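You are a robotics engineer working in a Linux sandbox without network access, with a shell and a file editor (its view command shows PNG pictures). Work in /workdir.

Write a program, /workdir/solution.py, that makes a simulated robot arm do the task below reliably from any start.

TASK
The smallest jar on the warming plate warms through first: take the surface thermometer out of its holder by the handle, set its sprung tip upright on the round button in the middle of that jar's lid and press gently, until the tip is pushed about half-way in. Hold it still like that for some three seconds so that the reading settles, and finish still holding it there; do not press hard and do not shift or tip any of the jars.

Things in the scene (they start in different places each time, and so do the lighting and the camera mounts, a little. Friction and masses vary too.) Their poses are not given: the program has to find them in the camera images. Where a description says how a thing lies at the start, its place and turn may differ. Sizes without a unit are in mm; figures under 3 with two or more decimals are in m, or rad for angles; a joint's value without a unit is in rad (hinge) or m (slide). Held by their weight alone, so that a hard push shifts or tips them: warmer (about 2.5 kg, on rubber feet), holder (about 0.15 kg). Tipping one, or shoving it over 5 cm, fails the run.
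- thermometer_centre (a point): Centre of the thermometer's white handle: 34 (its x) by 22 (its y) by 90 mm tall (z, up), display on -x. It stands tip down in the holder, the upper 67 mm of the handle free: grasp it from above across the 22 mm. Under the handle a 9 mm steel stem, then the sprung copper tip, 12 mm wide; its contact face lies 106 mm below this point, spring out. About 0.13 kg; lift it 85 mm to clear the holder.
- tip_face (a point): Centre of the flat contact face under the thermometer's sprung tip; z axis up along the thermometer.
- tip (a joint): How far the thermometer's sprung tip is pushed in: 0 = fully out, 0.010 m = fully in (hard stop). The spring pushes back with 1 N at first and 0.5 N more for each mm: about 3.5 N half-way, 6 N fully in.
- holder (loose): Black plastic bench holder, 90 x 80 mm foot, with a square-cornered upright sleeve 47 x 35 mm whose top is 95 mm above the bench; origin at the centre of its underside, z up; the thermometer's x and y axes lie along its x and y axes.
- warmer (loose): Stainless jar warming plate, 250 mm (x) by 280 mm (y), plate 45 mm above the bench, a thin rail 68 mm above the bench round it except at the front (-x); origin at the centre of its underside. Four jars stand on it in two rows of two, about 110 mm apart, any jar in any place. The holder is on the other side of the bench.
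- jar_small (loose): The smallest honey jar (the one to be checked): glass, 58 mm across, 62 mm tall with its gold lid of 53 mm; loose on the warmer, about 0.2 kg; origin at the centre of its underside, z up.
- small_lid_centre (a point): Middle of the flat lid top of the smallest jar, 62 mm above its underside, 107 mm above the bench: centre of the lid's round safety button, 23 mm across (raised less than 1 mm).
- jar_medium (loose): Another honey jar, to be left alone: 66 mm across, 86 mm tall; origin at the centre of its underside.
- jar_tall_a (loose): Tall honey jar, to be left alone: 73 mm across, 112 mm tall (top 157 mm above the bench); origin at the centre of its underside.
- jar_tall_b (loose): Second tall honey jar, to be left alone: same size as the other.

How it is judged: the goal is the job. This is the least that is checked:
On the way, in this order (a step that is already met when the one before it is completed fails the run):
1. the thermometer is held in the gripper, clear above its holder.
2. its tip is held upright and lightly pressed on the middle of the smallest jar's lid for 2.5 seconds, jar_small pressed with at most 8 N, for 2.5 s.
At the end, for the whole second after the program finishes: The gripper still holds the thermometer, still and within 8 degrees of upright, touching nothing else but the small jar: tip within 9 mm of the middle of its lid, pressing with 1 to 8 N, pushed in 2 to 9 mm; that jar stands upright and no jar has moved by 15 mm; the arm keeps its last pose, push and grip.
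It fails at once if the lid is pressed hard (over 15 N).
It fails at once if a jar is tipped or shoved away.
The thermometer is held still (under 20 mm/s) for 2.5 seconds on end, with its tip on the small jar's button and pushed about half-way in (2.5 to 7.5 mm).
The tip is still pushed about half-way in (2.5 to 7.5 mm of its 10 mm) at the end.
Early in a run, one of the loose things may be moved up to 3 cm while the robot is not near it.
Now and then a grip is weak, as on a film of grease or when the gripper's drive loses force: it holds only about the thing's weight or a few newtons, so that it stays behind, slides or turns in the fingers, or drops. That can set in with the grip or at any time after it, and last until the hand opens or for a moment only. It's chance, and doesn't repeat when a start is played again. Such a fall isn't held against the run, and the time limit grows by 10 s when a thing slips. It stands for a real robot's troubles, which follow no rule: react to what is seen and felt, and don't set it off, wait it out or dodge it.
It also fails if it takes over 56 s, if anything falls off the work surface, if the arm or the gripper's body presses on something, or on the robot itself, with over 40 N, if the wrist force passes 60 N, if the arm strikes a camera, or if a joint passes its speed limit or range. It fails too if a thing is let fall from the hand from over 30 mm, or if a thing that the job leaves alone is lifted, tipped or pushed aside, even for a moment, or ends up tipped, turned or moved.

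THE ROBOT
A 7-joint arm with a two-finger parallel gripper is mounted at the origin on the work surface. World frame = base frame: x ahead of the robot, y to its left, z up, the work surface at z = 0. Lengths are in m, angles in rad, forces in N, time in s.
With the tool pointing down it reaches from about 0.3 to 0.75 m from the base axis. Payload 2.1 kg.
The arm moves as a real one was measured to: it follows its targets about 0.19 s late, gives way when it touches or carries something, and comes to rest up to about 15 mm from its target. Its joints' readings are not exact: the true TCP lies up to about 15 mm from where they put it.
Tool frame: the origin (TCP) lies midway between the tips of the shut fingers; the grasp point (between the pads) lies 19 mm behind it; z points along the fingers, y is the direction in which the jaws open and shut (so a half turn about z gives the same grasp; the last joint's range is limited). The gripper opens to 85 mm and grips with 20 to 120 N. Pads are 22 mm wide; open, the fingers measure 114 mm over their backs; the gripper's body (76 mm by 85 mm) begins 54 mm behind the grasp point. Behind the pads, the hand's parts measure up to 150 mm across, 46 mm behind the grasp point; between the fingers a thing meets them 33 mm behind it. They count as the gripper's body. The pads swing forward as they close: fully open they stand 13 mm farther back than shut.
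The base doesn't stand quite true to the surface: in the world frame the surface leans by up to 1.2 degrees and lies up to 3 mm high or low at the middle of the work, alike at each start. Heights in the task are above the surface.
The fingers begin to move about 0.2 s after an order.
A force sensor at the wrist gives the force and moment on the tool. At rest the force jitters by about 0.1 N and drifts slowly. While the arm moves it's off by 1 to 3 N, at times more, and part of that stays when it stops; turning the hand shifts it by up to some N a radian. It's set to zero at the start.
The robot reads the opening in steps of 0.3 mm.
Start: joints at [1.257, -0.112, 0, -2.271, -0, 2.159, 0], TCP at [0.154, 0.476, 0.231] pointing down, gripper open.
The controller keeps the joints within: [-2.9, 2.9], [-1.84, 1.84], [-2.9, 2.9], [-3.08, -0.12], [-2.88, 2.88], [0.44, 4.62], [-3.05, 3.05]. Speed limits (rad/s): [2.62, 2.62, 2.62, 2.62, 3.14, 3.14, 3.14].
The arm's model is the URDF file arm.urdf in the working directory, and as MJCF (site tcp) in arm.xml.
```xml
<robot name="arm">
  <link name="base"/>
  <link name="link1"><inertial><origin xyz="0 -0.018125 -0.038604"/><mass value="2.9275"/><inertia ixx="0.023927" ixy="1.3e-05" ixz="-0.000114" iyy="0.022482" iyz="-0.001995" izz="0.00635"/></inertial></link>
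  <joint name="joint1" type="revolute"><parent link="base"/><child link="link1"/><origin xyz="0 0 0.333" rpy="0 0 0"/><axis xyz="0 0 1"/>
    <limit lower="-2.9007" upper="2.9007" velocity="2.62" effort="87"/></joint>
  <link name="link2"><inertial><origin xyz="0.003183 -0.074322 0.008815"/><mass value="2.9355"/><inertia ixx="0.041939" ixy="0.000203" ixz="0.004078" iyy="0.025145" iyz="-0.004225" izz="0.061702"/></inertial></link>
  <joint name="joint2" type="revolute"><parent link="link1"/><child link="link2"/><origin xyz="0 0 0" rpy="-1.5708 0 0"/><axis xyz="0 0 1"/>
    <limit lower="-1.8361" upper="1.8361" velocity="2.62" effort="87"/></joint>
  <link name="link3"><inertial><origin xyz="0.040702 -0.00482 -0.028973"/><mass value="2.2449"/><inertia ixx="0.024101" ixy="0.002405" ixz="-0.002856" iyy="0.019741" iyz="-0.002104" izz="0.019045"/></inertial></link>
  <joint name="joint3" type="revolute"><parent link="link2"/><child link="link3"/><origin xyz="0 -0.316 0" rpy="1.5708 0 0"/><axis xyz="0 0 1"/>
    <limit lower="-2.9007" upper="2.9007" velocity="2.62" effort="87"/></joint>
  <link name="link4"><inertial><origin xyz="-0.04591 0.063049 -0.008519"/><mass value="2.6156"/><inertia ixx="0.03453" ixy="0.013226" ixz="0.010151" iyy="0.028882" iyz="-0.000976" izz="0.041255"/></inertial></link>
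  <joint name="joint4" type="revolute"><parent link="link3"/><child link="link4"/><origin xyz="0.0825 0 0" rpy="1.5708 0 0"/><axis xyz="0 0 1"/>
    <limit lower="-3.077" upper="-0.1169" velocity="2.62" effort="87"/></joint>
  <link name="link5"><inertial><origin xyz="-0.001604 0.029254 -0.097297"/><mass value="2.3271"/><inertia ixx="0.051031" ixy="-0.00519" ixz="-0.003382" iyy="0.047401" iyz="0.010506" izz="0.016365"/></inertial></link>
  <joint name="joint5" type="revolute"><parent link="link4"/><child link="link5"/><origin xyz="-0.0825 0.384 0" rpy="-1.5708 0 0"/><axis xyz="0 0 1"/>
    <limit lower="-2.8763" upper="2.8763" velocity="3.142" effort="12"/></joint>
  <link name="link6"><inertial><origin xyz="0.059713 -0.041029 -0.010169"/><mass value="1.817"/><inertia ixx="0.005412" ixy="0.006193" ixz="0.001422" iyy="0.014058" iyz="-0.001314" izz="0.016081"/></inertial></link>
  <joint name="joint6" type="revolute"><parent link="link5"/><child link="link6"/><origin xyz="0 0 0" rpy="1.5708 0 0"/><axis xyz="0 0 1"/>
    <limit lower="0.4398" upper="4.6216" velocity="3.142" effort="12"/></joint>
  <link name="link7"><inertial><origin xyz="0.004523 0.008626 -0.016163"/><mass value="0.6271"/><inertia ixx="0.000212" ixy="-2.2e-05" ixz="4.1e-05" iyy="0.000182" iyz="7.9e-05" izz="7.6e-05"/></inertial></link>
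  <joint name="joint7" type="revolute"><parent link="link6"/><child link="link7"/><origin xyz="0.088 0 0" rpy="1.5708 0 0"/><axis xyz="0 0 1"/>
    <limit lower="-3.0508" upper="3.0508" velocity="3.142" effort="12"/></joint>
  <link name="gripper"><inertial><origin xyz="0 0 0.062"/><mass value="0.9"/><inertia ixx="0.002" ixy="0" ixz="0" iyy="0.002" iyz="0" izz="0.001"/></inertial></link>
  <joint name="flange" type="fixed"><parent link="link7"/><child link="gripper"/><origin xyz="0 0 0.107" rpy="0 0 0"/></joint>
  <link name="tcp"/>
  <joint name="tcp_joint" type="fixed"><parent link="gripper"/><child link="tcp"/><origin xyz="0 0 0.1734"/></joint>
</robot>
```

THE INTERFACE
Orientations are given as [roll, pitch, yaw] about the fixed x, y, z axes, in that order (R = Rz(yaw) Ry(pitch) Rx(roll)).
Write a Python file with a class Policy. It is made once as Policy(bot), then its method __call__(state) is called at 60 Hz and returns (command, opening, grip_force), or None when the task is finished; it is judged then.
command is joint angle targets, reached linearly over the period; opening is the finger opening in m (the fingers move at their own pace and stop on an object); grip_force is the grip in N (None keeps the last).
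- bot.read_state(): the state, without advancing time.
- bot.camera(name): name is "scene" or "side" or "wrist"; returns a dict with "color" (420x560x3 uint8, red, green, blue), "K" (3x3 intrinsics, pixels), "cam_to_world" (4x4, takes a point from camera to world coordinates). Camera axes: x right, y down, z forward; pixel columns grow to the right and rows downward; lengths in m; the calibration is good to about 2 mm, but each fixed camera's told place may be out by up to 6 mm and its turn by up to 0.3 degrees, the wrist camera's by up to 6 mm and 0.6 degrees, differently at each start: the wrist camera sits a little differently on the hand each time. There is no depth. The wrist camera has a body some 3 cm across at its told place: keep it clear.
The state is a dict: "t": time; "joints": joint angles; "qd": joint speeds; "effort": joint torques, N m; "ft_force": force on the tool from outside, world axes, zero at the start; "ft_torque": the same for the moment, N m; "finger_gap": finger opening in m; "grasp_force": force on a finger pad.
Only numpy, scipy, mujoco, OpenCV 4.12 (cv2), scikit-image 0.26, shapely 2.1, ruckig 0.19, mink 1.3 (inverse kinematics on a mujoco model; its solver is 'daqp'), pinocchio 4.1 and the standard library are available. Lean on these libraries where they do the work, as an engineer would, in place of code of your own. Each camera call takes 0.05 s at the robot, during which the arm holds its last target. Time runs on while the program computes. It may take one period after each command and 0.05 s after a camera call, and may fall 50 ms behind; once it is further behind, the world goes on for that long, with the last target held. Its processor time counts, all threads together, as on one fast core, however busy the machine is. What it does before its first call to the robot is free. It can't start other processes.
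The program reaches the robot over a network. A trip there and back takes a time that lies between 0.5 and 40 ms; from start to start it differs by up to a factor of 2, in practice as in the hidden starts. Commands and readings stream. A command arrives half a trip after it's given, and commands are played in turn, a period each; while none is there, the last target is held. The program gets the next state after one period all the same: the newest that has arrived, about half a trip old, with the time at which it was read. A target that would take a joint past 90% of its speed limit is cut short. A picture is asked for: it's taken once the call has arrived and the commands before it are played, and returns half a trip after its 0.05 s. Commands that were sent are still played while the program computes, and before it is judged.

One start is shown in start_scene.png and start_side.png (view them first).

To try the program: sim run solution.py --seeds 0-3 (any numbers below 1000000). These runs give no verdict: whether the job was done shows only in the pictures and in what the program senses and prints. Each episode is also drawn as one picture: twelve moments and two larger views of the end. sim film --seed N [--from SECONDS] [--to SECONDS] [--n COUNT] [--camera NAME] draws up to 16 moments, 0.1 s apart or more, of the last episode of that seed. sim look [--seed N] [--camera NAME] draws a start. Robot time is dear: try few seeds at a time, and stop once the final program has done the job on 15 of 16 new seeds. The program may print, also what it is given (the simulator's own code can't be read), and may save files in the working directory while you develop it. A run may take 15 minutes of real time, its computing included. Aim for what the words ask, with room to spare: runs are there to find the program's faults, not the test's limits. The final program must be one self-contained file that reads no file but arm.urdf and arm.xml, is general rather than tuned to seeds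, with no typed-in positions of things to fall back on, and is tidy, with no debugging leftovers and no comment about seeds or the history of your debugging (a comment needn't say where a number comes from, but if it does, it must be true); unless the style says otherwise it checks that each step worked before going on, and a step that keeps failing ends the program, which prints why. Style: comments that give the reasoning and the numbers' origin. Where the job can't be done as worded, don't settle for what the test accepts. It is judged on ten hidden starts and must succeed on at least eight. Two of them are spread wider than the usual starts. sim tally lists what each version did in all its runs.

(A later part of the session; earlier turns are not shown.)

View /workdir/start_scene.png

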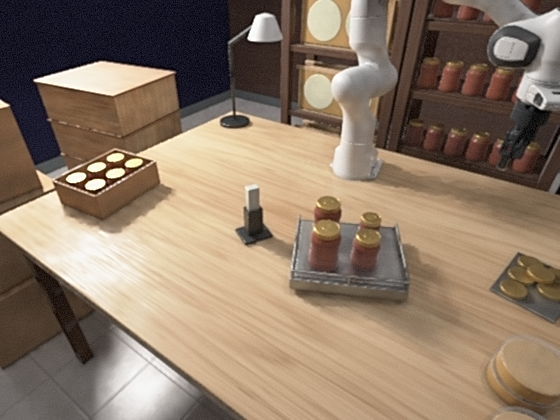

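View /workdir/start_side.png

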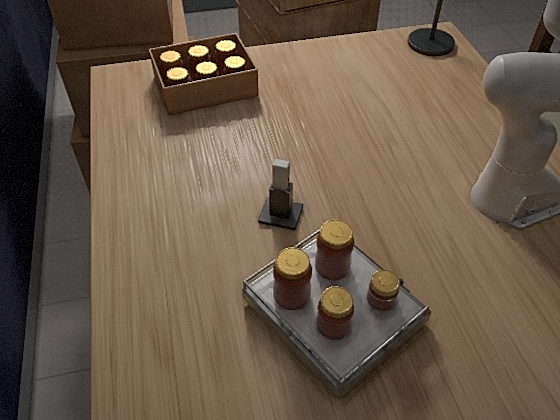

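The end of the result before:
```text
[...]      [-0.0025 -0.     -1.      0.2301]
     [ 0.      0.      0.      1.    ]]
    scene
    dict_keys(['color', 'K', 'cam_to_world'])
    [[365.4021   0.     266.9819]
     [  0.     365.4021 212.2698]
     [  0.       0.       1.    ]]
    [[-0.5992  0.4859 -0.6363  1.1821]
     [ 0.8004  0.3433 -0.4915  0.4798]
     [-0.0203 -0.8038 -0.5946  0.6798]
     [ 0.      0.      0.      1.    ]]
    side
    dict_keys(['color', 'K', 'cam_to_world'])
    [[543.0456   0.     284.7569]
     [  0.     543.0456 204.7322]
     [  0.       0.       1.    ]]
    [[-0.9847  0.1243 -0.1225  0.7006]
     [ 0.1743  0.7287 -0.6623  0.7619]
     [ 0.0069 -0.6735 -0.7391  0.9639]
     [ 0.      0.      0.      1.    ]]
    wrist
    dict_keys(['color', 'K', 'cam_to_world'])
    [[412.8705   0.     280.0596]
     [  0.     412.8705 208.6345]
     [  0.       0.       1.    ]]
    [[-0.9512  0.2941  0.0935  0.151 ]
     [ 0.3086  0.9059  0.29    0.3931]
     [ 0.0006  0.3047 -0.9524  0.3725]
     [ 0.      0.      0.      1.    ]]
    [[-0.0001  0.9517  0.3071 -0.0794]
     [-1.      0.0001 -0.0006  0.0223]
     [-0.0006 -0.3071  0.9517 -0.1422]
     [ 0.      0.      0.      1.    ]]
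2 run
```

```bash
cd /workdir; mkdir -p dev/data; cat > dev/p1.py <<'E'
import numpy as np, mujoco, mink, pickle, time, os
from scipy.spatial.transform import Rotation as Rot
np.set_printoptions(precision=4,suppress=True)
def down(yaw): return Rot.from_euler('xyz',[np.pi,0,yaw]).as_matrix()
class Policy:
    def __init__(s,bot):
        s.bot=bot
        s.m=mujoco.MjModel.from_xml_path('arm.xml');s.cfg=mink.Configuration(s.m)
        s.task=mink.FrameTask('tcp','site',1.,1.);s.post=mink.PostureTask(s.m,cost=[0,0,.02,0,0,0,0]);s.post.set_target(np.zeros(7))
        s.st=bot.read_state();s.q=s.st['joints'].copy();s.g=s.run();s.log=[];s.pics=[];s.op=.085
    def ik(s,p,R):
        s.cfg.update(s.q);s.task.set_target(mink.SE3.from_rotation_and_translation(mink.SO3.from_matrix(R),np.array(p)))
        for i in range(60):
            s.cfg.integrate_inplace(mink.solve_ik(s.cfg,[s.task,s.post],1.,'daqp',1e-2,limits=[]),1.)
        return s.cfg.q.copy()
    def go(s,p,yaw,T):
        a=s.q.copy();b=s.ik(p,down(yaw));n=int(T*60)
        for i in range(n):
            u=(i+1)/n;s.q=a+(b-a)*(10*u**3-15*u**4+6*u**5);yield
        for i in range(40): yield
    def snap(s,n):
        c=s.bot.camera(n);c['name']=n;c['st']=s.bot.read_state();s.pics.append(c)
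    def run(s):
        s.snap('scene');s.snap('side');s.snap('wrist')
        yield from s.go([.42,0,.47],0,1.8)
        s.snap('wrist');s.snap('scene');s.snap('side')
        pickle.dump((s.pics,s.log),open('dev/data/o%02d.pkl'%len(os.listdir('dev/data')),'wb'))
    def __call__(s,st):
        s.st=st
        try: next(s.g)
        except StopIteration: return None
        s.log.append((s.q.copy(),st))
        return s.q,s.op,None
E
for s in 0 1 2 3 4 5 6 7 8 9; do sim run dev/p1.py --seeds $s; done; ls dev/data; sim tally
python -c "
import cv2,numpy as np,pickle
D=[pickle.load(open('dev/data/o%02d.pkl'%i,'rb'))[0] for i in range(10)]
for k,n in ((3,'w'),(1,'s')):
  I=[d[k]['color'][...,::-1] for d in D[1:]]
  cv2.imwrite(f'm{n}.png',np.vstack([np.hstack(I[i:i+3]) for i in (0,3,6)]))"
```

```text
seed 0: ran (4.22 s)
  peaks (forces smoothed over 0.04 s; joint_speed as a share of its limit): {'wrist_N': 2.08, 'joint_speed': 0.38}
seed 0 drawn, picture: /workdir/pics/film_3_0.png
1 run
seed 1: ran (4.2 s)
  peaks (forces smoothed over 0.04 s; joint_speed as a share of its limit): {'wrist_N': 2.07, 'joint_speed': 0.38}
seed 1 drawn, picture: /workdir/pics/film_4_1.png
1 run
seed 2: ran (4.21 s)
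  peaks (forces smoothed over 0.04 s; joint_speed as a share of its limit): {'wrist_N': 2.07, 'joint_speed': 0.38}
seed 2 drawn, picture: /workdir/pics/film_5_2.png
1 run
seed 3: ran (4.18 s)
  peaks (forces smoothed over 0.04 s; joint_speed as a share of its limit): {'wrist_N': 2.08, 'joint_speed': 0.38}
seed 3 drawn, picture: /workdir/pics/film_6_3.png
1 run
seed 4: ran (4.25 s)
  peaks (forces smoothed over 0.04 s; joint_speed as a share of its limit): {'wrist_N': 2.07, 'joint_speed': 0.38}
seed 4 drawn, picture: /workdir/pics/film_7_4.png
1 run
seed 5: ran (4.23 s)
  peaks (forces smoothed over 0.04 s; joint_speed as a share of its limit): {'wrist_N': 2.08, 'joint_speed': 0.38}
seed 5 drawn, picture: /workdir/pics/film_8_5.png
1 run
seed 6: ran (4.19 s)
  peaks (forces smoothed over 0.04 s; joint_speed as a share of its limit): {'wrist_N': 2.07, 'joint_speed': 0.38}
seed 6 drawn, picture: /workdir/pics/film_9_6.png
1 run
seed 7: ran (4.18 s)
  peaks (forces smoothed over 0.04 s; joint_speed as a share of its limit): {'wrist_N': 2.07, 'joint_speed': 0.38}
seed 7 drawn, picture: /workdir/pics/film_10_7.png
1 run
seed 8: ran (4.19 s)
  peaks (forces smoothed over 0.04 s; joint_speed as a share of its limit): {'wrist_N': 2.07, 'joint_speed': 0.38}
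seed 8 drawn, picture: /workdir/pics/film_11_8.png
1 run
seed 9: ran (4.18 s)
  peaks (forces smoothed over 0.04 s; joint_speed as a share of its limit): {'wrist_N': 2.08, 'joint_speed': 0.38}
seed 9 drawn, picture: /workdir/pics/film_12_9.png
1 run
o00.pkl
o01.pkl
o02.pkl
o03.pkl
o04.pkl
o05.pkl
o06.pkl
o07.pkl
o08.pkl
o09.pkl
version 1, dev/p0.py: 2 runs, on seeds 1-2; peak wrist force 0 N, highest fall 0 mm, largest shift of a thing to be left alone 0 mm
version 2, dev/p1.py: 10 runs, on seeds 0-9; peak wrist force 2 N, highest fall 0 mm, largest shift of a thing to be left alone 0 mm
The program as it stands hasn't run.
```

View /workdir/mw.png

View /workdir/ms.png

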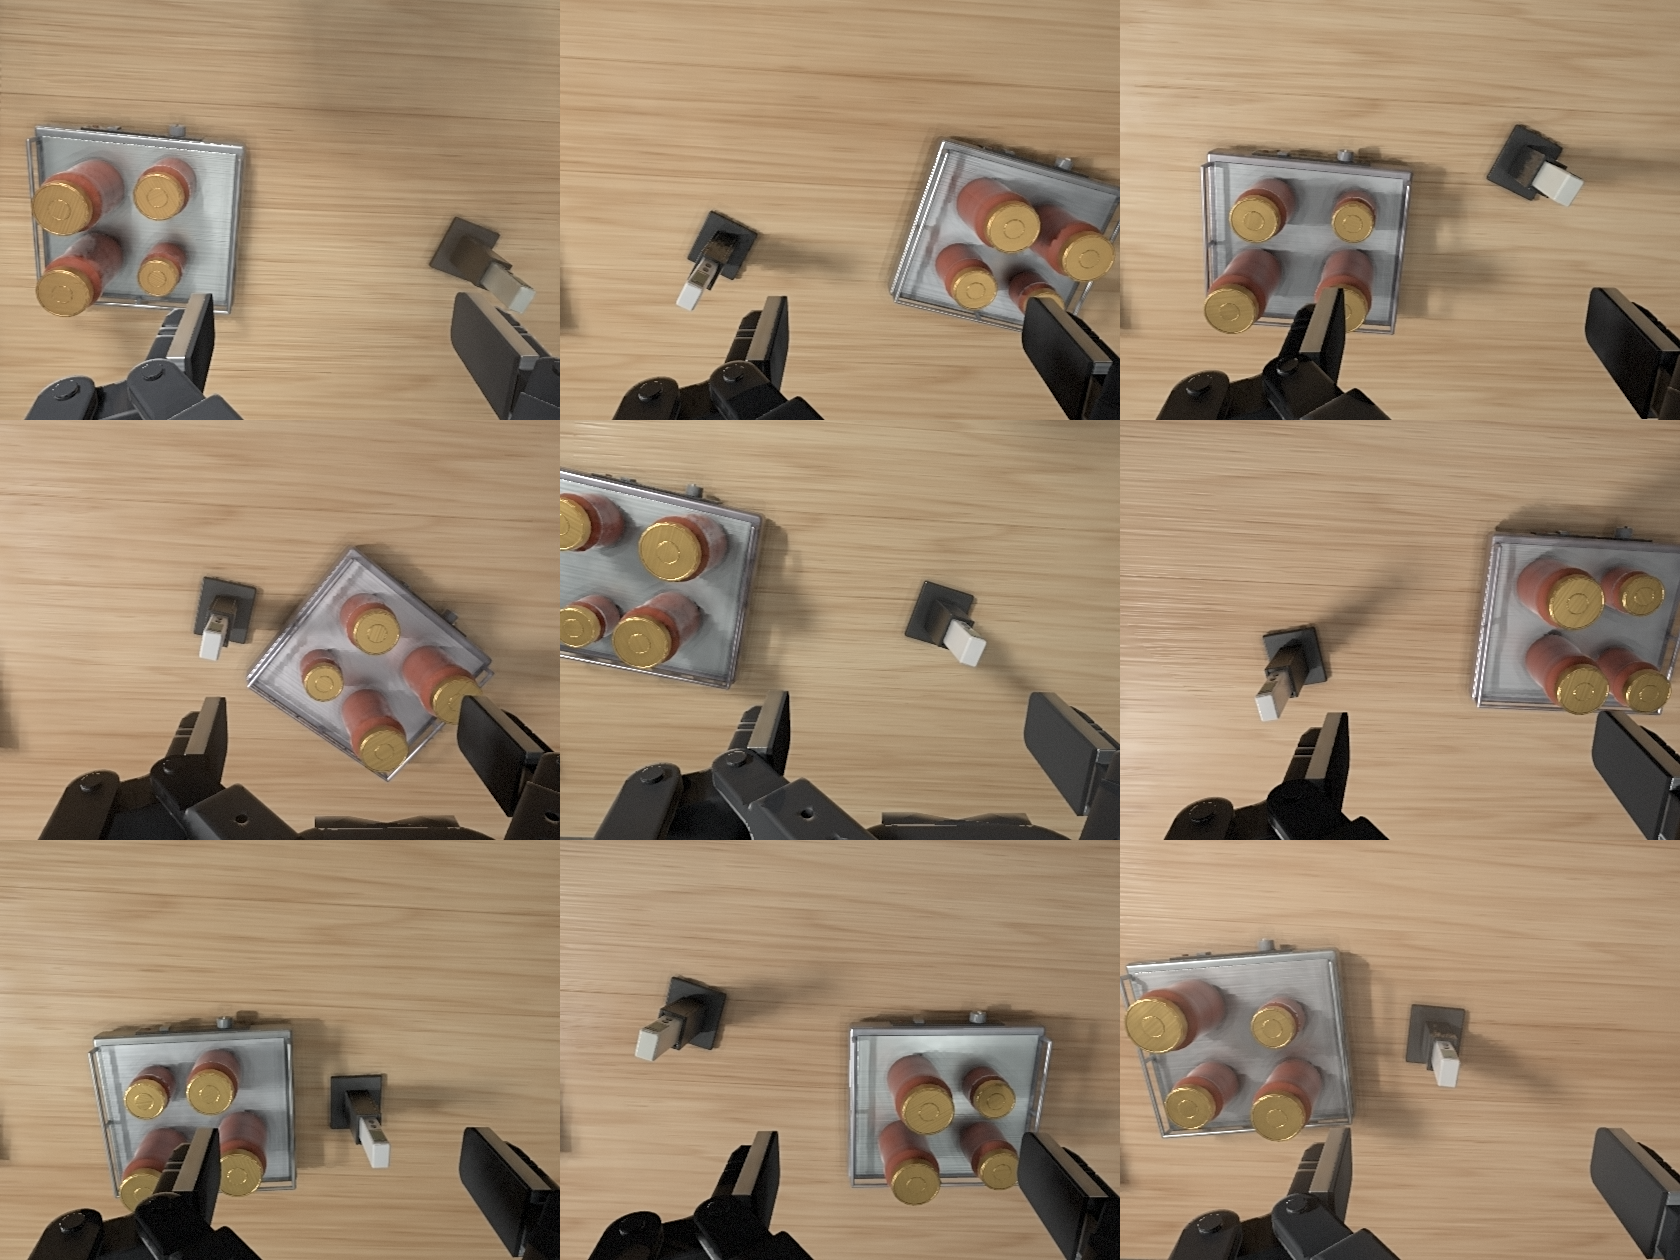

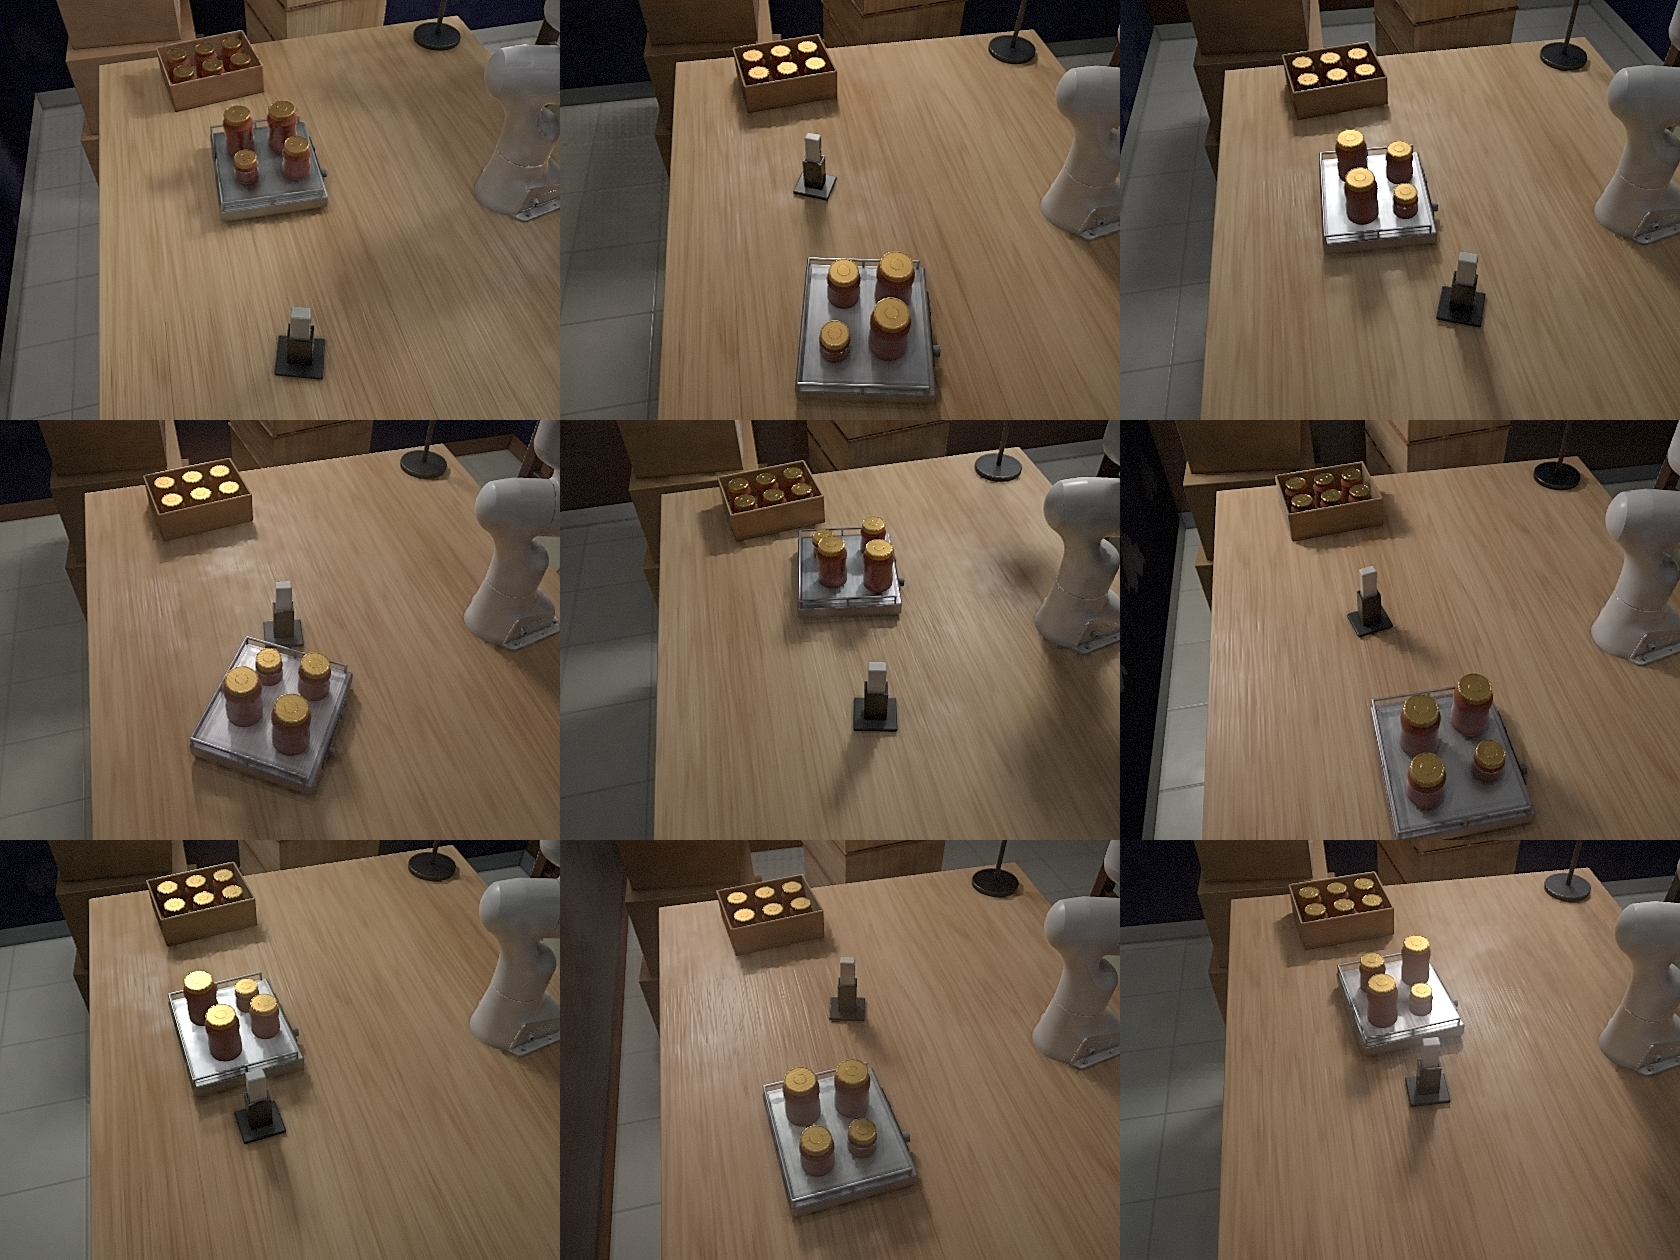

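```bash
cd /workdir; cat > dev/a1.py <<'E'
import cv2,numpy as np,pickle,mujoco
np.set_printoptions(precision=4,suppress=True,linewidth=200)
D=[pickle.load(open('dev/data/o%02d.pkl'%i,'rb')) for i in range(10)]
M=np.array([[-0.0001,0.9517,0.3071,-0.0794],[-1,0.0001,-0.0006,0.0223],[-0.0006,-0.3071,0.9517,-0.1422],[0,0,0,1]])
rows=[]
for i in (1,2,4,9):
    c=D[i][0][3];im=c['color'][...,::-1]
    big=cv2.resize(im,None,fx=4,fy=4,interpolation=cv2.INTER_CUBIC)
    for y in(-.0426,.0426):
      for x in(-.011,.011):
        for z in(-.013,-.0505):
            p=np.linalg.inv(M)@[x,y,z,1];u=c['K']@p[:3];u=u[:2]/u[2]
            cv2.circle(big,tuple(((u+.5)*4).astype(int)),4,(0,255,0),-1)
    rows.append(np.hstack([big[1040:,480:1040],big[1040:,1720:]]))
cv2.imwrite('m.png',np.vstack([np.hstack(rows[:2]),np.hstack(rows[2:])]))
for i in (0,1,2):
  L=D[i][1]
  for k in list(range(0,len(L),15))+[-1]:
    print(k,round(L[k][1]['t'],2),L[k][1]['joints']-L[k][0],L[k][1]['ft_force'])
rows=[]
for i in (1,3,4,9):
    im=D[i][0][3]['color'];h=cv2.cvtColor(cv2.GaussianBlur(im,(0,0),1),cv2.COLOR_RGB2HSV_FULL)
    rows.append(np.hstack([cv2.applyColorMap(np.clip(h[...,0].astype(int)*6,0,255).astype(np.uint8),cv2.COLORMAP_JET),cv2.applyColorMap(h[...,1],cv2.COLORMAP_JET),cv2.applyColorMap(h[...,2],cv2.COLORMAP_JET)]))
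cv2.imwrite('m2.png',np.vstack(rows))
E
python dev/a1.py
```

View /workdir/m.png

View /workdir/m2.png

```text
0 0.0 [ 0.  0.  0. -0.  0.  0. -0.] [0. 0. 0.]
15 0.47 [ 0.0239  0.0085  0.0062 -0.0085  0.0025  0.0161 -0.0025] [-0.2941  0.0081 -0.1423]
30 0.72 [ 0.1086  0.0457  0.03   -0.0448  0.0145  0.0906 -0.0132] [-2.3583  0.1486 -0.8927]
45 0.97 [ 0.1903  0.0887  0.0455 -0.0705  0.03    0.157  -0.0304] [-2.2413  0.5151 -2.0443]
60 1.22 [ 0.2181  0.1039  0.0445 -0.0719  0.0328  0.1742 -0.0482] [ 3.106   1.7865 -1.5417]
75 1.47 [ 0.1813  0.09    0.0293 -0.0584  0.0298  0.1493 -0.0579] [ 3.1419 -1.1705 -0.3177]
90 1.72 [ 0.0989  0.0496  0.0088 -0.0378  0.023   0.0937 -0.053 ] [ 2.648  -1.174   0.3579]
105 1.97 [ 0.0173  0.0073 -0.004  -0.0198  0.0163  0.0398 -0.0362] [ 1.926  -3.5119  0.3389]
120 2.22 [-0.0026 -0.0024 -0.0044 -0.0162  0.0144  0.0258 -0.0197] [ 1.2932 -1.3334 -0.2603]
135 2.47 [-0.0026 -0.0024 -0.0044 -0.0162  0.0144  0.0253 -0.0154] [ 1.4712 -1.3876 -0.3091]
-1 2.67 [-0.0026 -0.0023 -0.0044 -0.0162  0.0144  0.0252 -0.015 ] [ 1.4521 -1.4141 -0.3214]
0 0.0 [ 0.  0.  0. -0.  0.  0. -0.] [0. 0. 0.]
15 0.46 [ 0.0239  0.0085  0.0063 -0.0085  0.0025  0.0161 -0.0025] [-0.3677  0.0493 -0.2138]
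30 0.71 [ 0.1086  0.0457  0.03   -0.0448  0.0145  0.0906 -0.0131] [-1.5699  0.8236 -1.8514]
45 0.96 [ 0.1903  0.0887  0.0455 -0.0705  0.03    0.157  -0.0304] [ 0.1972  1.182  -1.9458]
60 1.21 [ 0.2181  0.1039  0.0445 -0.0719  0.0328  0.1742 -0.0482] [ 0.5494  1.7786 -1.9449]
75 1.46 [ 0.1813  0.09    0.0293 -0.0584  0.0298  0.1494 -0.0579] [ 1.9209  1.3963 -1.0944]
90 1.71 [ 0.0989  0.0496  0.0087 -0.0378  0.023   0.0937 -0.053 ] [-1.5334 -2.1884 -0.2528]
105 1.96 [ 0.0173  0.0073 -0.004  -0.0198  0.0163  0.0398 -0.0361] [-1.6831 -1.273   0.315 ]
120 2.21 [-0.0026 -0.0024 -0.0044 -0.0162  0.0144  0.0258 -0.0197] [-1.2708  0.3603 -0.4274]
135 2.46 [-0.0026 -0.0024 -0.0044 -0.0162  0.0144  0.0253 -0.0154] [-1.4981  0.1921 -0.2891]
-1 2.66 [-0.0026 -0.0024 -0.0044 -0.0162  0.0144  0.0252 -0.015 ] [-1.4715  0.216  -0.267 ]
0 0.0 [ 0.  0.  0. -0.  0.  0. -0.] [0. 0. 0.]
15 0.46 [ 0.0239  0.0085  0.0063 -0.0085  0.0025  0.0161 -0.0025] [-0.1463  0.034  -0.2039]
30 0.71 [ 0.1086  0.0457  0.03   -0.0448  0.0145  0.0906 -0.0132] [-1.1505  0.882   0.3269]
45 0.96 [ 0.1903  0.0887  0.0455 -0.0705  0.03    0.157  -0.0304] [-1.2706  1.5106  0.84  ]
60 1.21 [ 0.2181  0.1039  0.0445 -0.0719  0.0328  0.1742 -0.0482] [-1.2749 -0.0735  0.0018]
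75 1.46 [ 0.1813  0.09    0.0293 -0.0584  0.0298  0.1494 -0.0579] [ 2.2491  0.39   -2.2961]
90 1.71 [ 0.0989  0.0496  0.0088 -0.0378  0.023   0.0937 -0.053 ] [ 1.5888 -2.4091 -0.8098]
105 1.96 [ 0.0173  0.0073 -0.004  -0.0198  0.0163  0.0398 -0.0362] [-1.3936 -1.8274  0.7831]
120 2.21 [-0.0026 -0.0024 -0.0044 -0.0162  0.0144  0.0258 -0.0197] [-0.5722 -0.0032 -0.1303]
135 2.46 [-0.0026 -0.0024 -0.0044 -0.0162  0.0144  0.0253 -0.0154] [-0.5188 -0.3703 -0.0576]
-1 2.66 [-0.0026 -0.0023 -0.0044 -0.0162  0.0144  0.0252 -0.015 ] [-0.5584 -0.1602 -0.1334]
```

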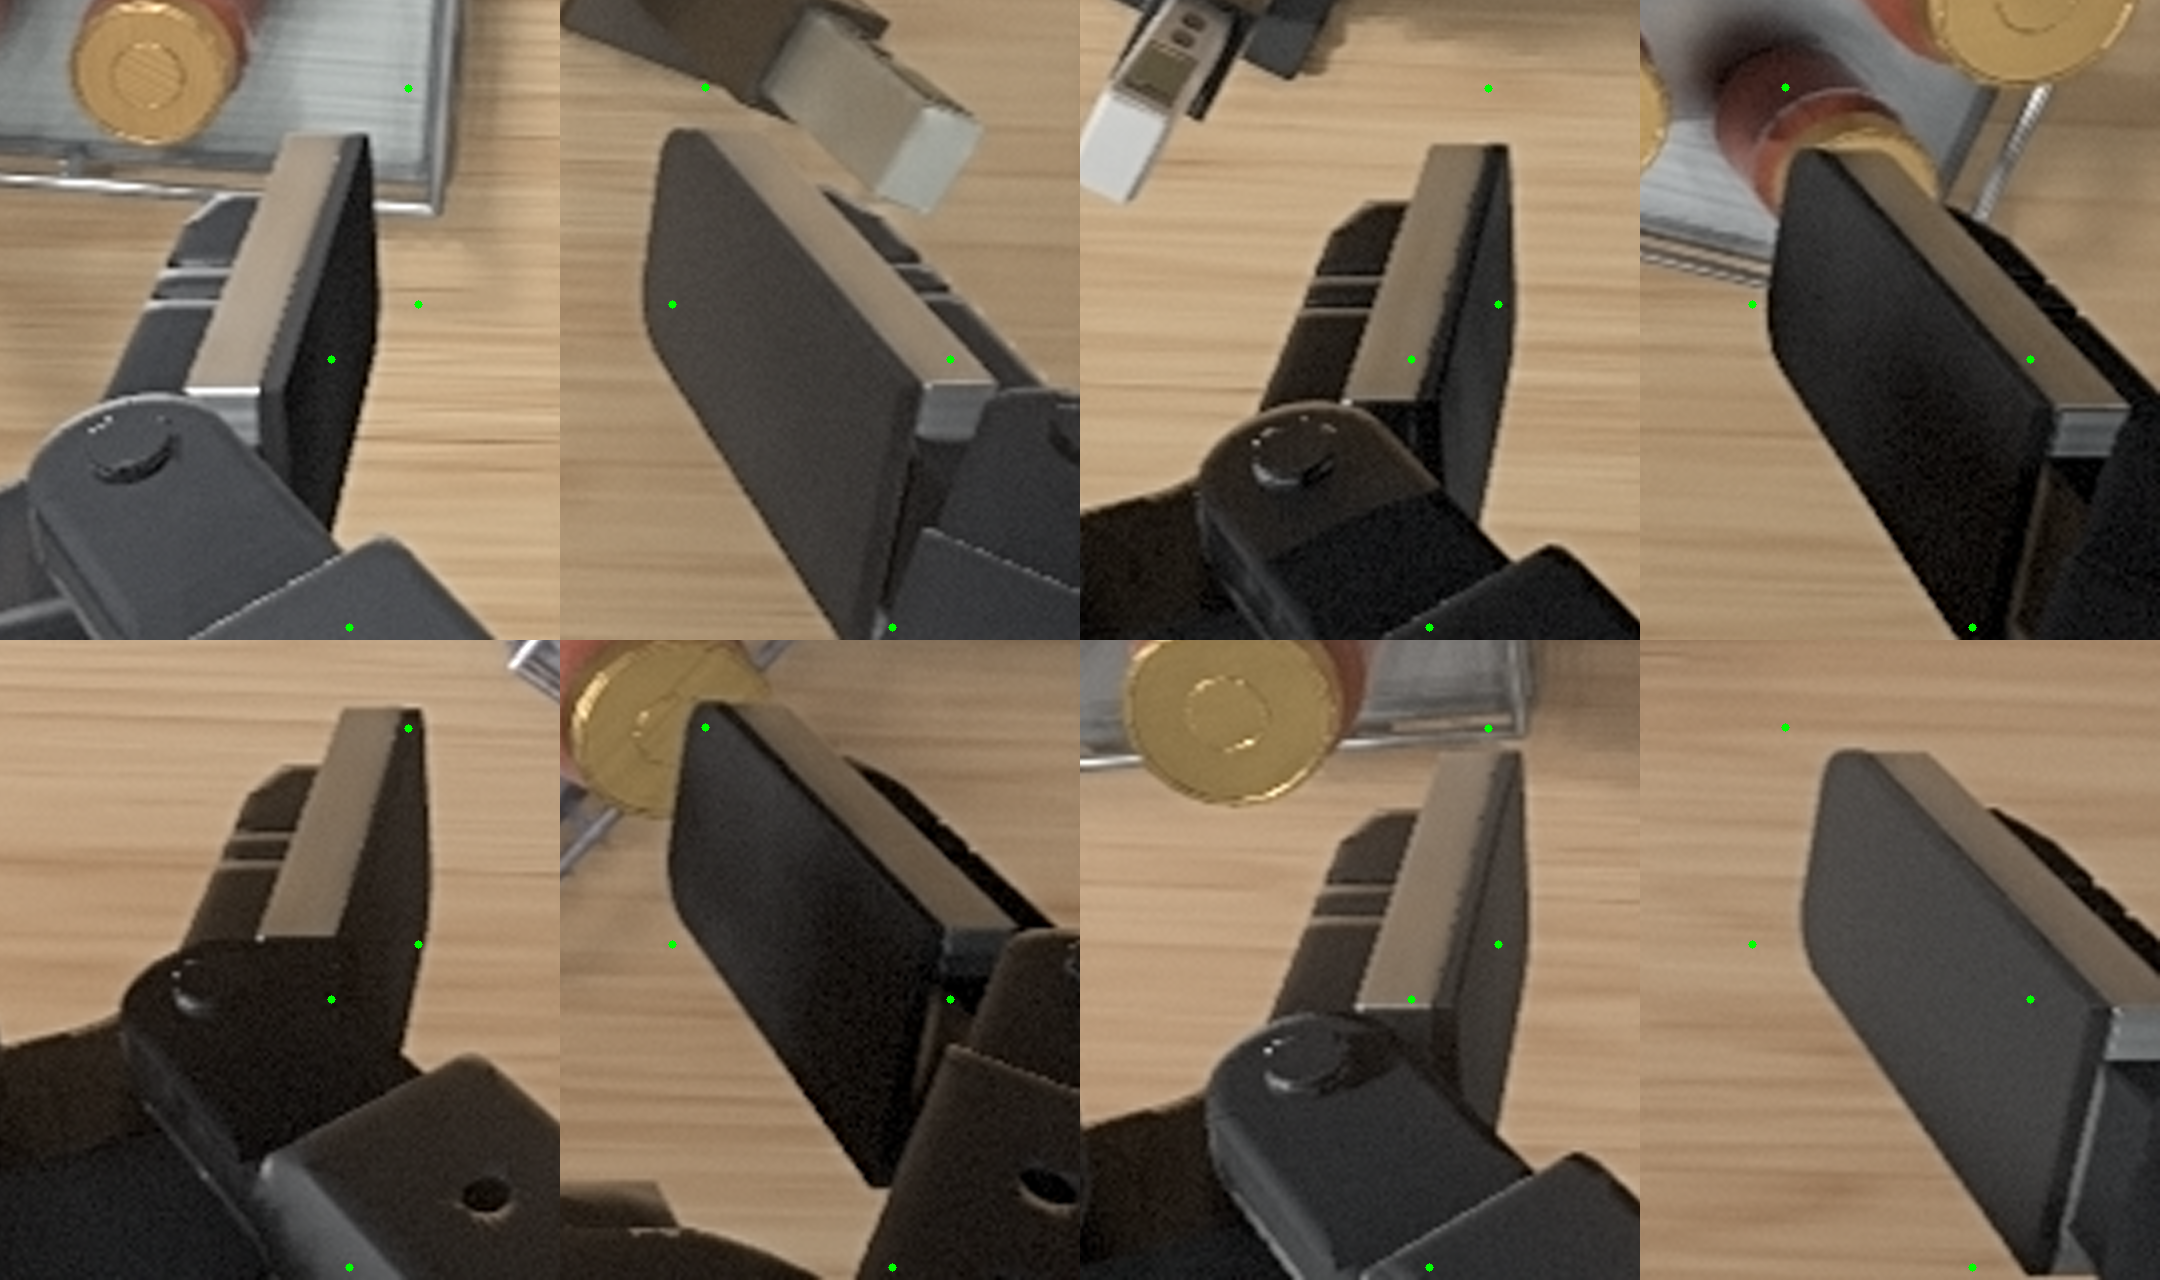

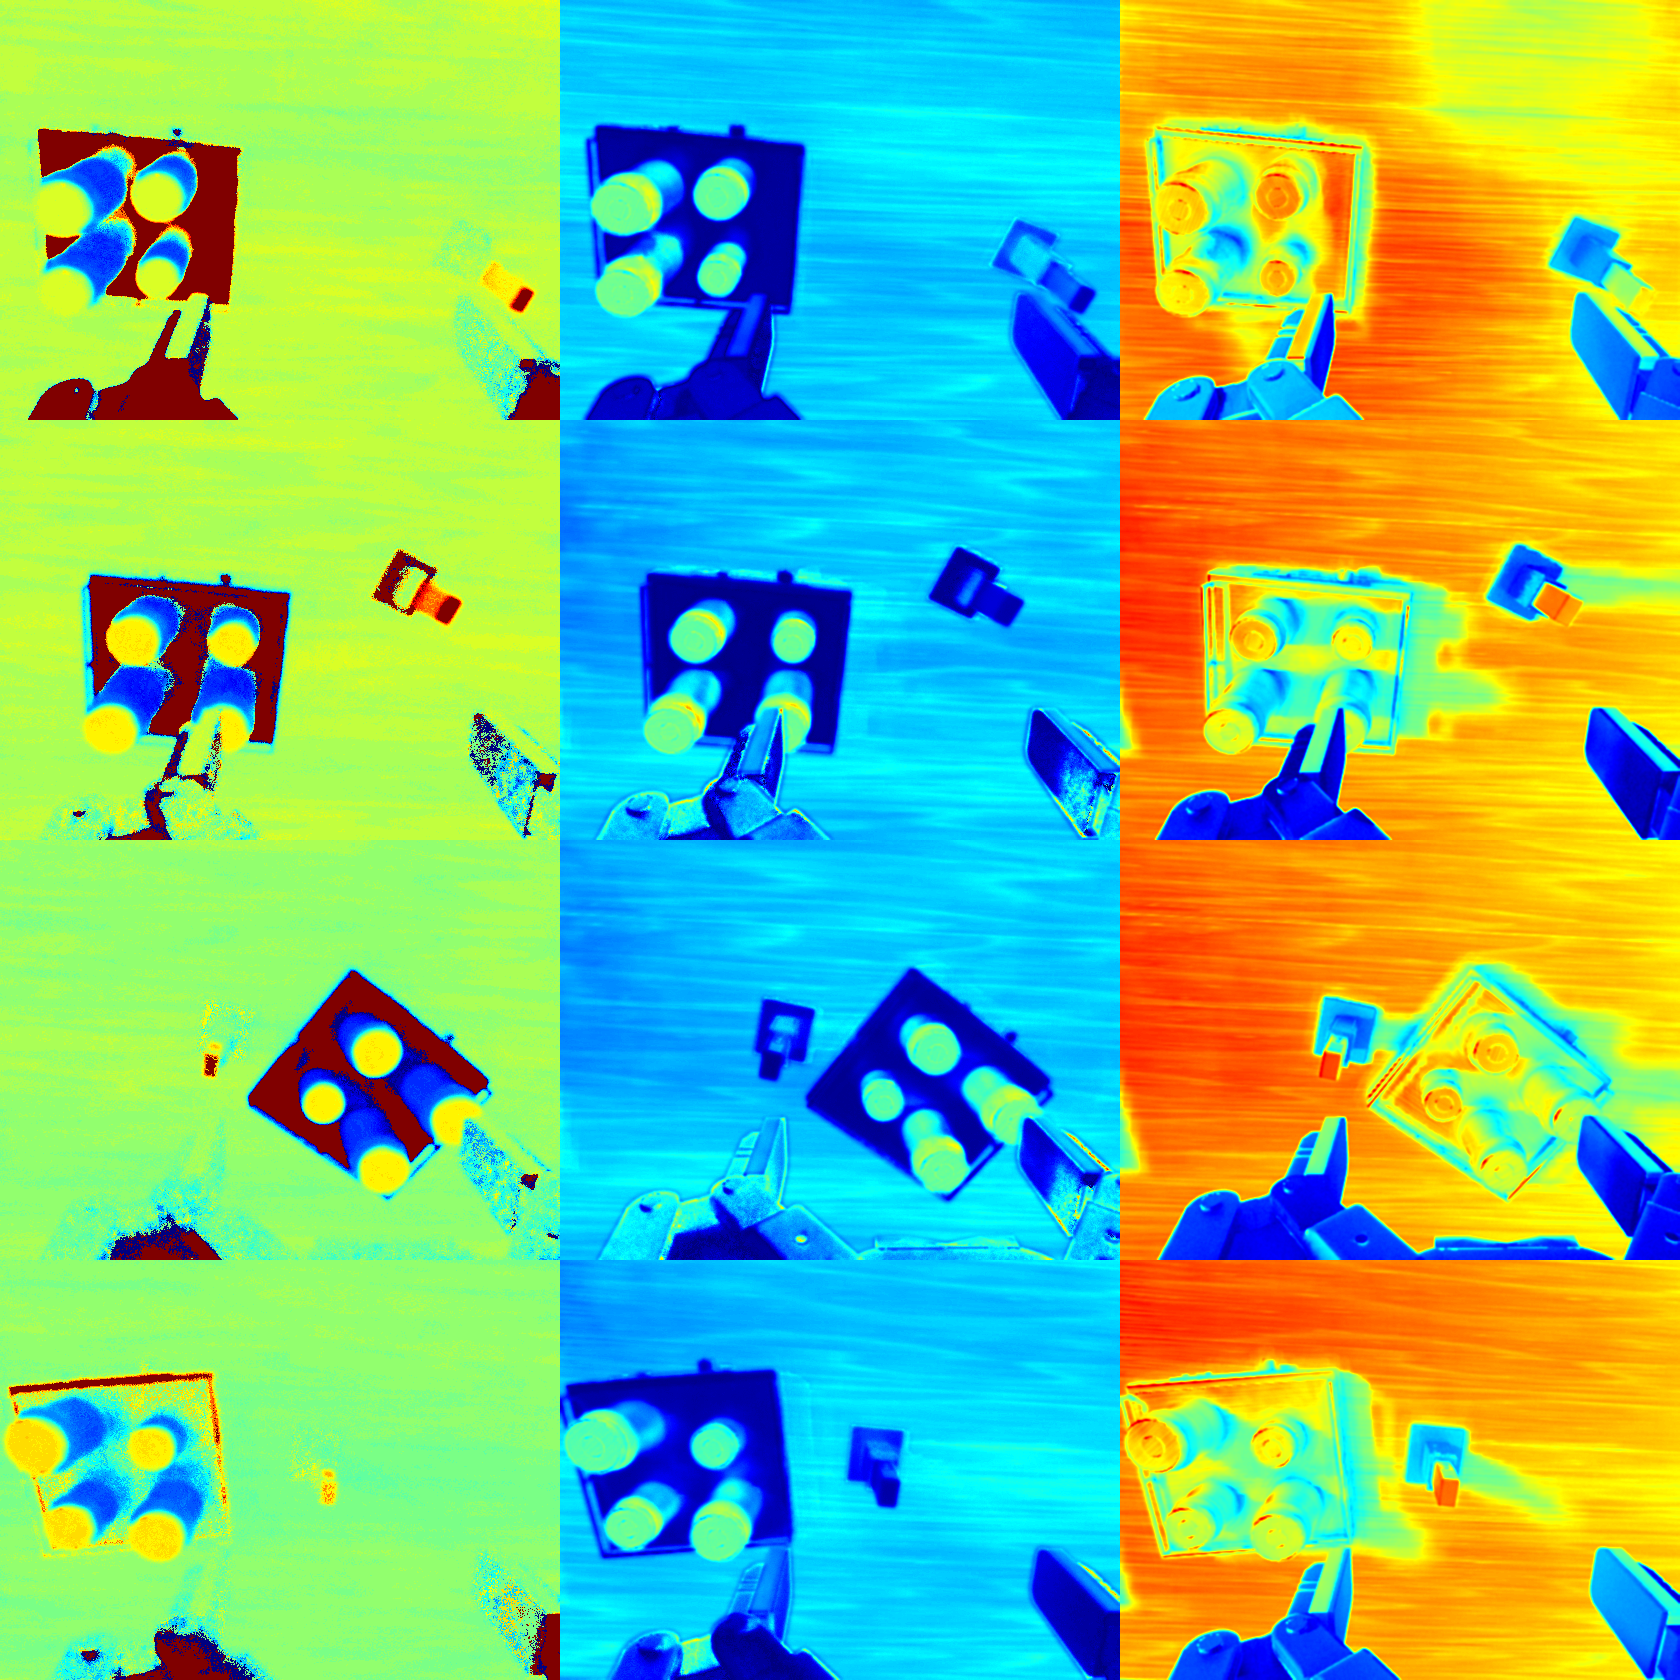

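```bash
cd /workdir; cat > dev/a2.py <<'E'
import numpy as np,pickle,mujoco
import cv2
np.set_printoptions(precision=3,suppress=True,linewidth=200)
L=pickle.load(open('dev/data/o01.pkl','rb'))[1]
m=mujoco.MjModel.from_xml_path('arm.xml');d=mujoco.MjData(m)
C=np.array([l[0] for l in L]);Q=np.array([l[1]['joints'] for l in L]);V=np.array([l[1]['qd'] for l in L]);E=np.array([l[1]['effort'] for l in L])
G=[];J=[]
for q,v in zip(Q,V):
    d.qpos[:]=q;d.qvel[:]=0;mujoco.mj_forward(m,d);G.append(d.qfrc_bias.copy())
    a=np.zeros((3,7));b=a.copy();mujoco.mj_jacSite(m,d,a,b,0);J.append(np.vstack([a,b]))
G=np.array(G);J=np.array(J)
for k in range(0,len(L),6):print(k,C[k]-Q[k],V[k],E[k]-G[k])
print(J[-1]@(C[-1]-Q[-1]))
print(np.diff([l[1]['t'] for l in L])[:20])
E
python dev/a2.py; python -c "import matplotlib"
```

```text
0 [-0. -0. -0.  0. -0. -0.  0.] [-0.001 -0.     0.001  0.     0.001  0.001  0.001] [-0.136 -0.189 -0.106  0.236  0.017  0.053  0.04 ]
6 [-0.002 -0.001 -0.001  0.001 -0.    -0.002  0.   ] [-0.001  0.001  0.     0.     0.001 -0.     0.   ] [-0.092 -0.034 -0.123  0.05   0.04  -0.018  0.029]
12 [-0.013 -0.005 -0.004  0.005 -0.001 -0.009  0.001] [ 0.001  0.004  0.001  0.001 -0.001  0.    -0.001] [-0.464 -0.101 -0.417  0.151  0.001 -0.034  0.031]
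18 [-0.037 -0.013 -0.01   0.014 -0.004 -0.026  0.004] [-0.031 -0.001  0.002 -0.002  0.001 -0.001  0.   ] [-1.755 -0.693 -1.625  0.689 -0.047 -0.117  0.207]
24 [-0.071 -0.027 -0.02   0.028 -0.008 -0.053  0.008] [-0.129  0.001 -0.022  0.004 -0.001 -0.001  0.002] [-3.097 -2.181 -3.023  1.93  -0.22  -0.306  0.373]
30 [-0.109 -0.046 -0.03   0.045 -0.014 -0.091  0.013] [-0.269 -0.018 -0.078  0.065  0.    -0.056  0.017] [-4.034 -3.723 -3.868  2.807 -0.441 -0.695  0.348]
36 [-0.146 -0.065 -0.038  0.059 -0.022 -0.124  0.019] [-0.441 -0.078 -0.136  0.162 -0.003 -0.243  0.013] [-4.403 -4.666 -4.183  3.127 -0.801 -0.678  0.369]
42 [-0.177 -0.082 -0.044  0.068 -0.028 -0.148  0.027] [-0.613 -0.155 -0.191  0.245 -0.053 -0.399  0.022] [-4.205 -4.911 -4.     2.844 -0.84  -0.757  0.408]
48 [-0.201 -0.094 -0.047  0.072 -0.031 -0.164  0.034] [-0.767 -0.224 -0.233  0.306 -0.082 -0.516  0.027] [-3.621 -4.741 -3.448  2.415 -0.854 -0.794  0.388]
54 [-0.215 -0.101 -0.047  0.074 -0.033 -0.173  0.042] [-0.886 -0.277 -0.266  0.344 -0.096 -0.6    0.033] [-2.797 -4.479 -2.65   1.922 -0.859 -0.875  0.38 ]
60 [-0.218 -0.104 -0.044  0.072 -0.033 -0.174  0.048] [-0.963 -0.313 -0.282  0.358 -0.103 -0.646  0.04 ] [-1.798 -4.206 -1.687  1.571 -0.834 -0.962  0.391]
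66 [-0.211 -0.102 -0.04   0.068 -0.032 -0.169  0.054] [-0.989 -0.335 -0.283  0.352 -0.101 -0.663  0.048] [-0.766 -3.855 -0.651  1.31  -0.807 -0.994  0.391]
72 [-0.193 -0.095 -0.033  0.062 -0.031 -0.157  0.057] [-0.966 -0.343 -0.27   0.327 -0.098 -0.646  0.056] [ 0.206 -3.317  0.327  1.158 -0.756 -0.984  0.392]
78 [-0.167 -0.084 -0.025  0.055 -0.029 -0.14   0.058] [-0.896 -0.34  -0.242  0.289 -0.089 -0.602  0.066] [ 1.033 -2.583  1.151  0.942 -0.679 -0.95   0.359]
84 [-0.135 -0.068 -0.017  0.046 -0.026 -0.118  0.057] [-0.786 -0.32  -0.197  0.237 -0.077 -0.528  0.074] [ 1.622 -1.594  1.768  0.706 -0.604 -0.87   0.359]
90 [-0.099 -0.05  -0.009  0.038 -0.023 -0.094  0.053] [-0.643 -0.284 -0.146  0.182 -0.06  -0.432  0.08 ] [ 1.99  -0.645  2.098  0.504 -0.504 -0.835  0.347]
96 [-0.062 -0.031 -0.002  0.03  -0.02  -0.069  0.047] [-0.482 -0.227 -0.092  0.123 -0.043 -0.321  0.082] [ 2.087  0.143  2.087  0.386 -0.498 -0.746  0.291]
102 [-0.03  -0.014  0.003  0.022 -0.017 -0.048  0.04 ] [-0.316 -0.158 -0.042  0.071 -0.026 -0.207  0.078] [ 1.927  0.582  1.871  0.314 -0.499 -0.746  0.322]
108 [-0.007 -0.002  0.004  0.018 -0.016 -0.033  0.032] [-0.164 -0.082 -0.     0.029 -0.013 -0.102  0.072] [ 1.473  0.53   1.31   0.504 -0.545 -0.737  0.32 ]
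114 [ 0.002  0.002  0.004  0.016 -0.015 -0.027  0.026] [-0.031 -0.013 -0.001  0.005 -0.005 -0.028  0.066] [ 0.649 -0.168  0.859  0.889 -0.615 -0.742  0.278]
120 [ 0.003  0.002  0.004  0.016 -0.014 -0.026  0.02 ] [-0.001  0.002 -0.001  0.    -0.001 -0.007  0.042] [ 0.242 -0.525  0.596  1.106 -0.672 -0.707  0.313]
126 [ 0.003  0.002  0.004  0.016 -0.014 -0.025  0.017] [-0.001  0.     0.     0.     0.    -0.002  0.017] [ 0.239 -0.469  0.633  1.081 -0.692 -0.727  0.291]
132 [ 0.003  0.002  0.004  0.016 -0.014 -0.025  0.016] [ 0.001 -0.     0.001  0.    -0.    -0.     0.008] [ 0.259 -0.501  0.634  1.057 -0.691 -0.752  0.311]
138 [ 0.003  0.002  0.004  0.016 -0.014 -0.025  0.015] [-0.     0.001 -0.002  0.001 -0.    -0.     0.002] [ 0.227 -0.498  0.59   1.077 -0.686 -0.754  0.318]
144 [ 0.003  0.002  0.004  0.016 -0.014 -0.025  0.015] [-0.001 -0.001  0.001  0.001 -0.    -0.001  0.002] [ 0.233 -0.507  0.595  1.095 -0.694 -0.719  0.314]
[-0.003 -0.002  0.005 -0.017  0.01  -0.01 ]
[0.225 0.017 0.017 0.017 0.017 0.017 0.017 0.017 0.017 0.017 0.017 0.017 0.017 0.017 0.017 0.017 0.017 0.017 0.017 0.017]
Traceback (most recent call last):
  File "<string>", line 1, in <module>
    import matplotlib
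ModuleNotFoundError: No module named 'matplotlib'
```

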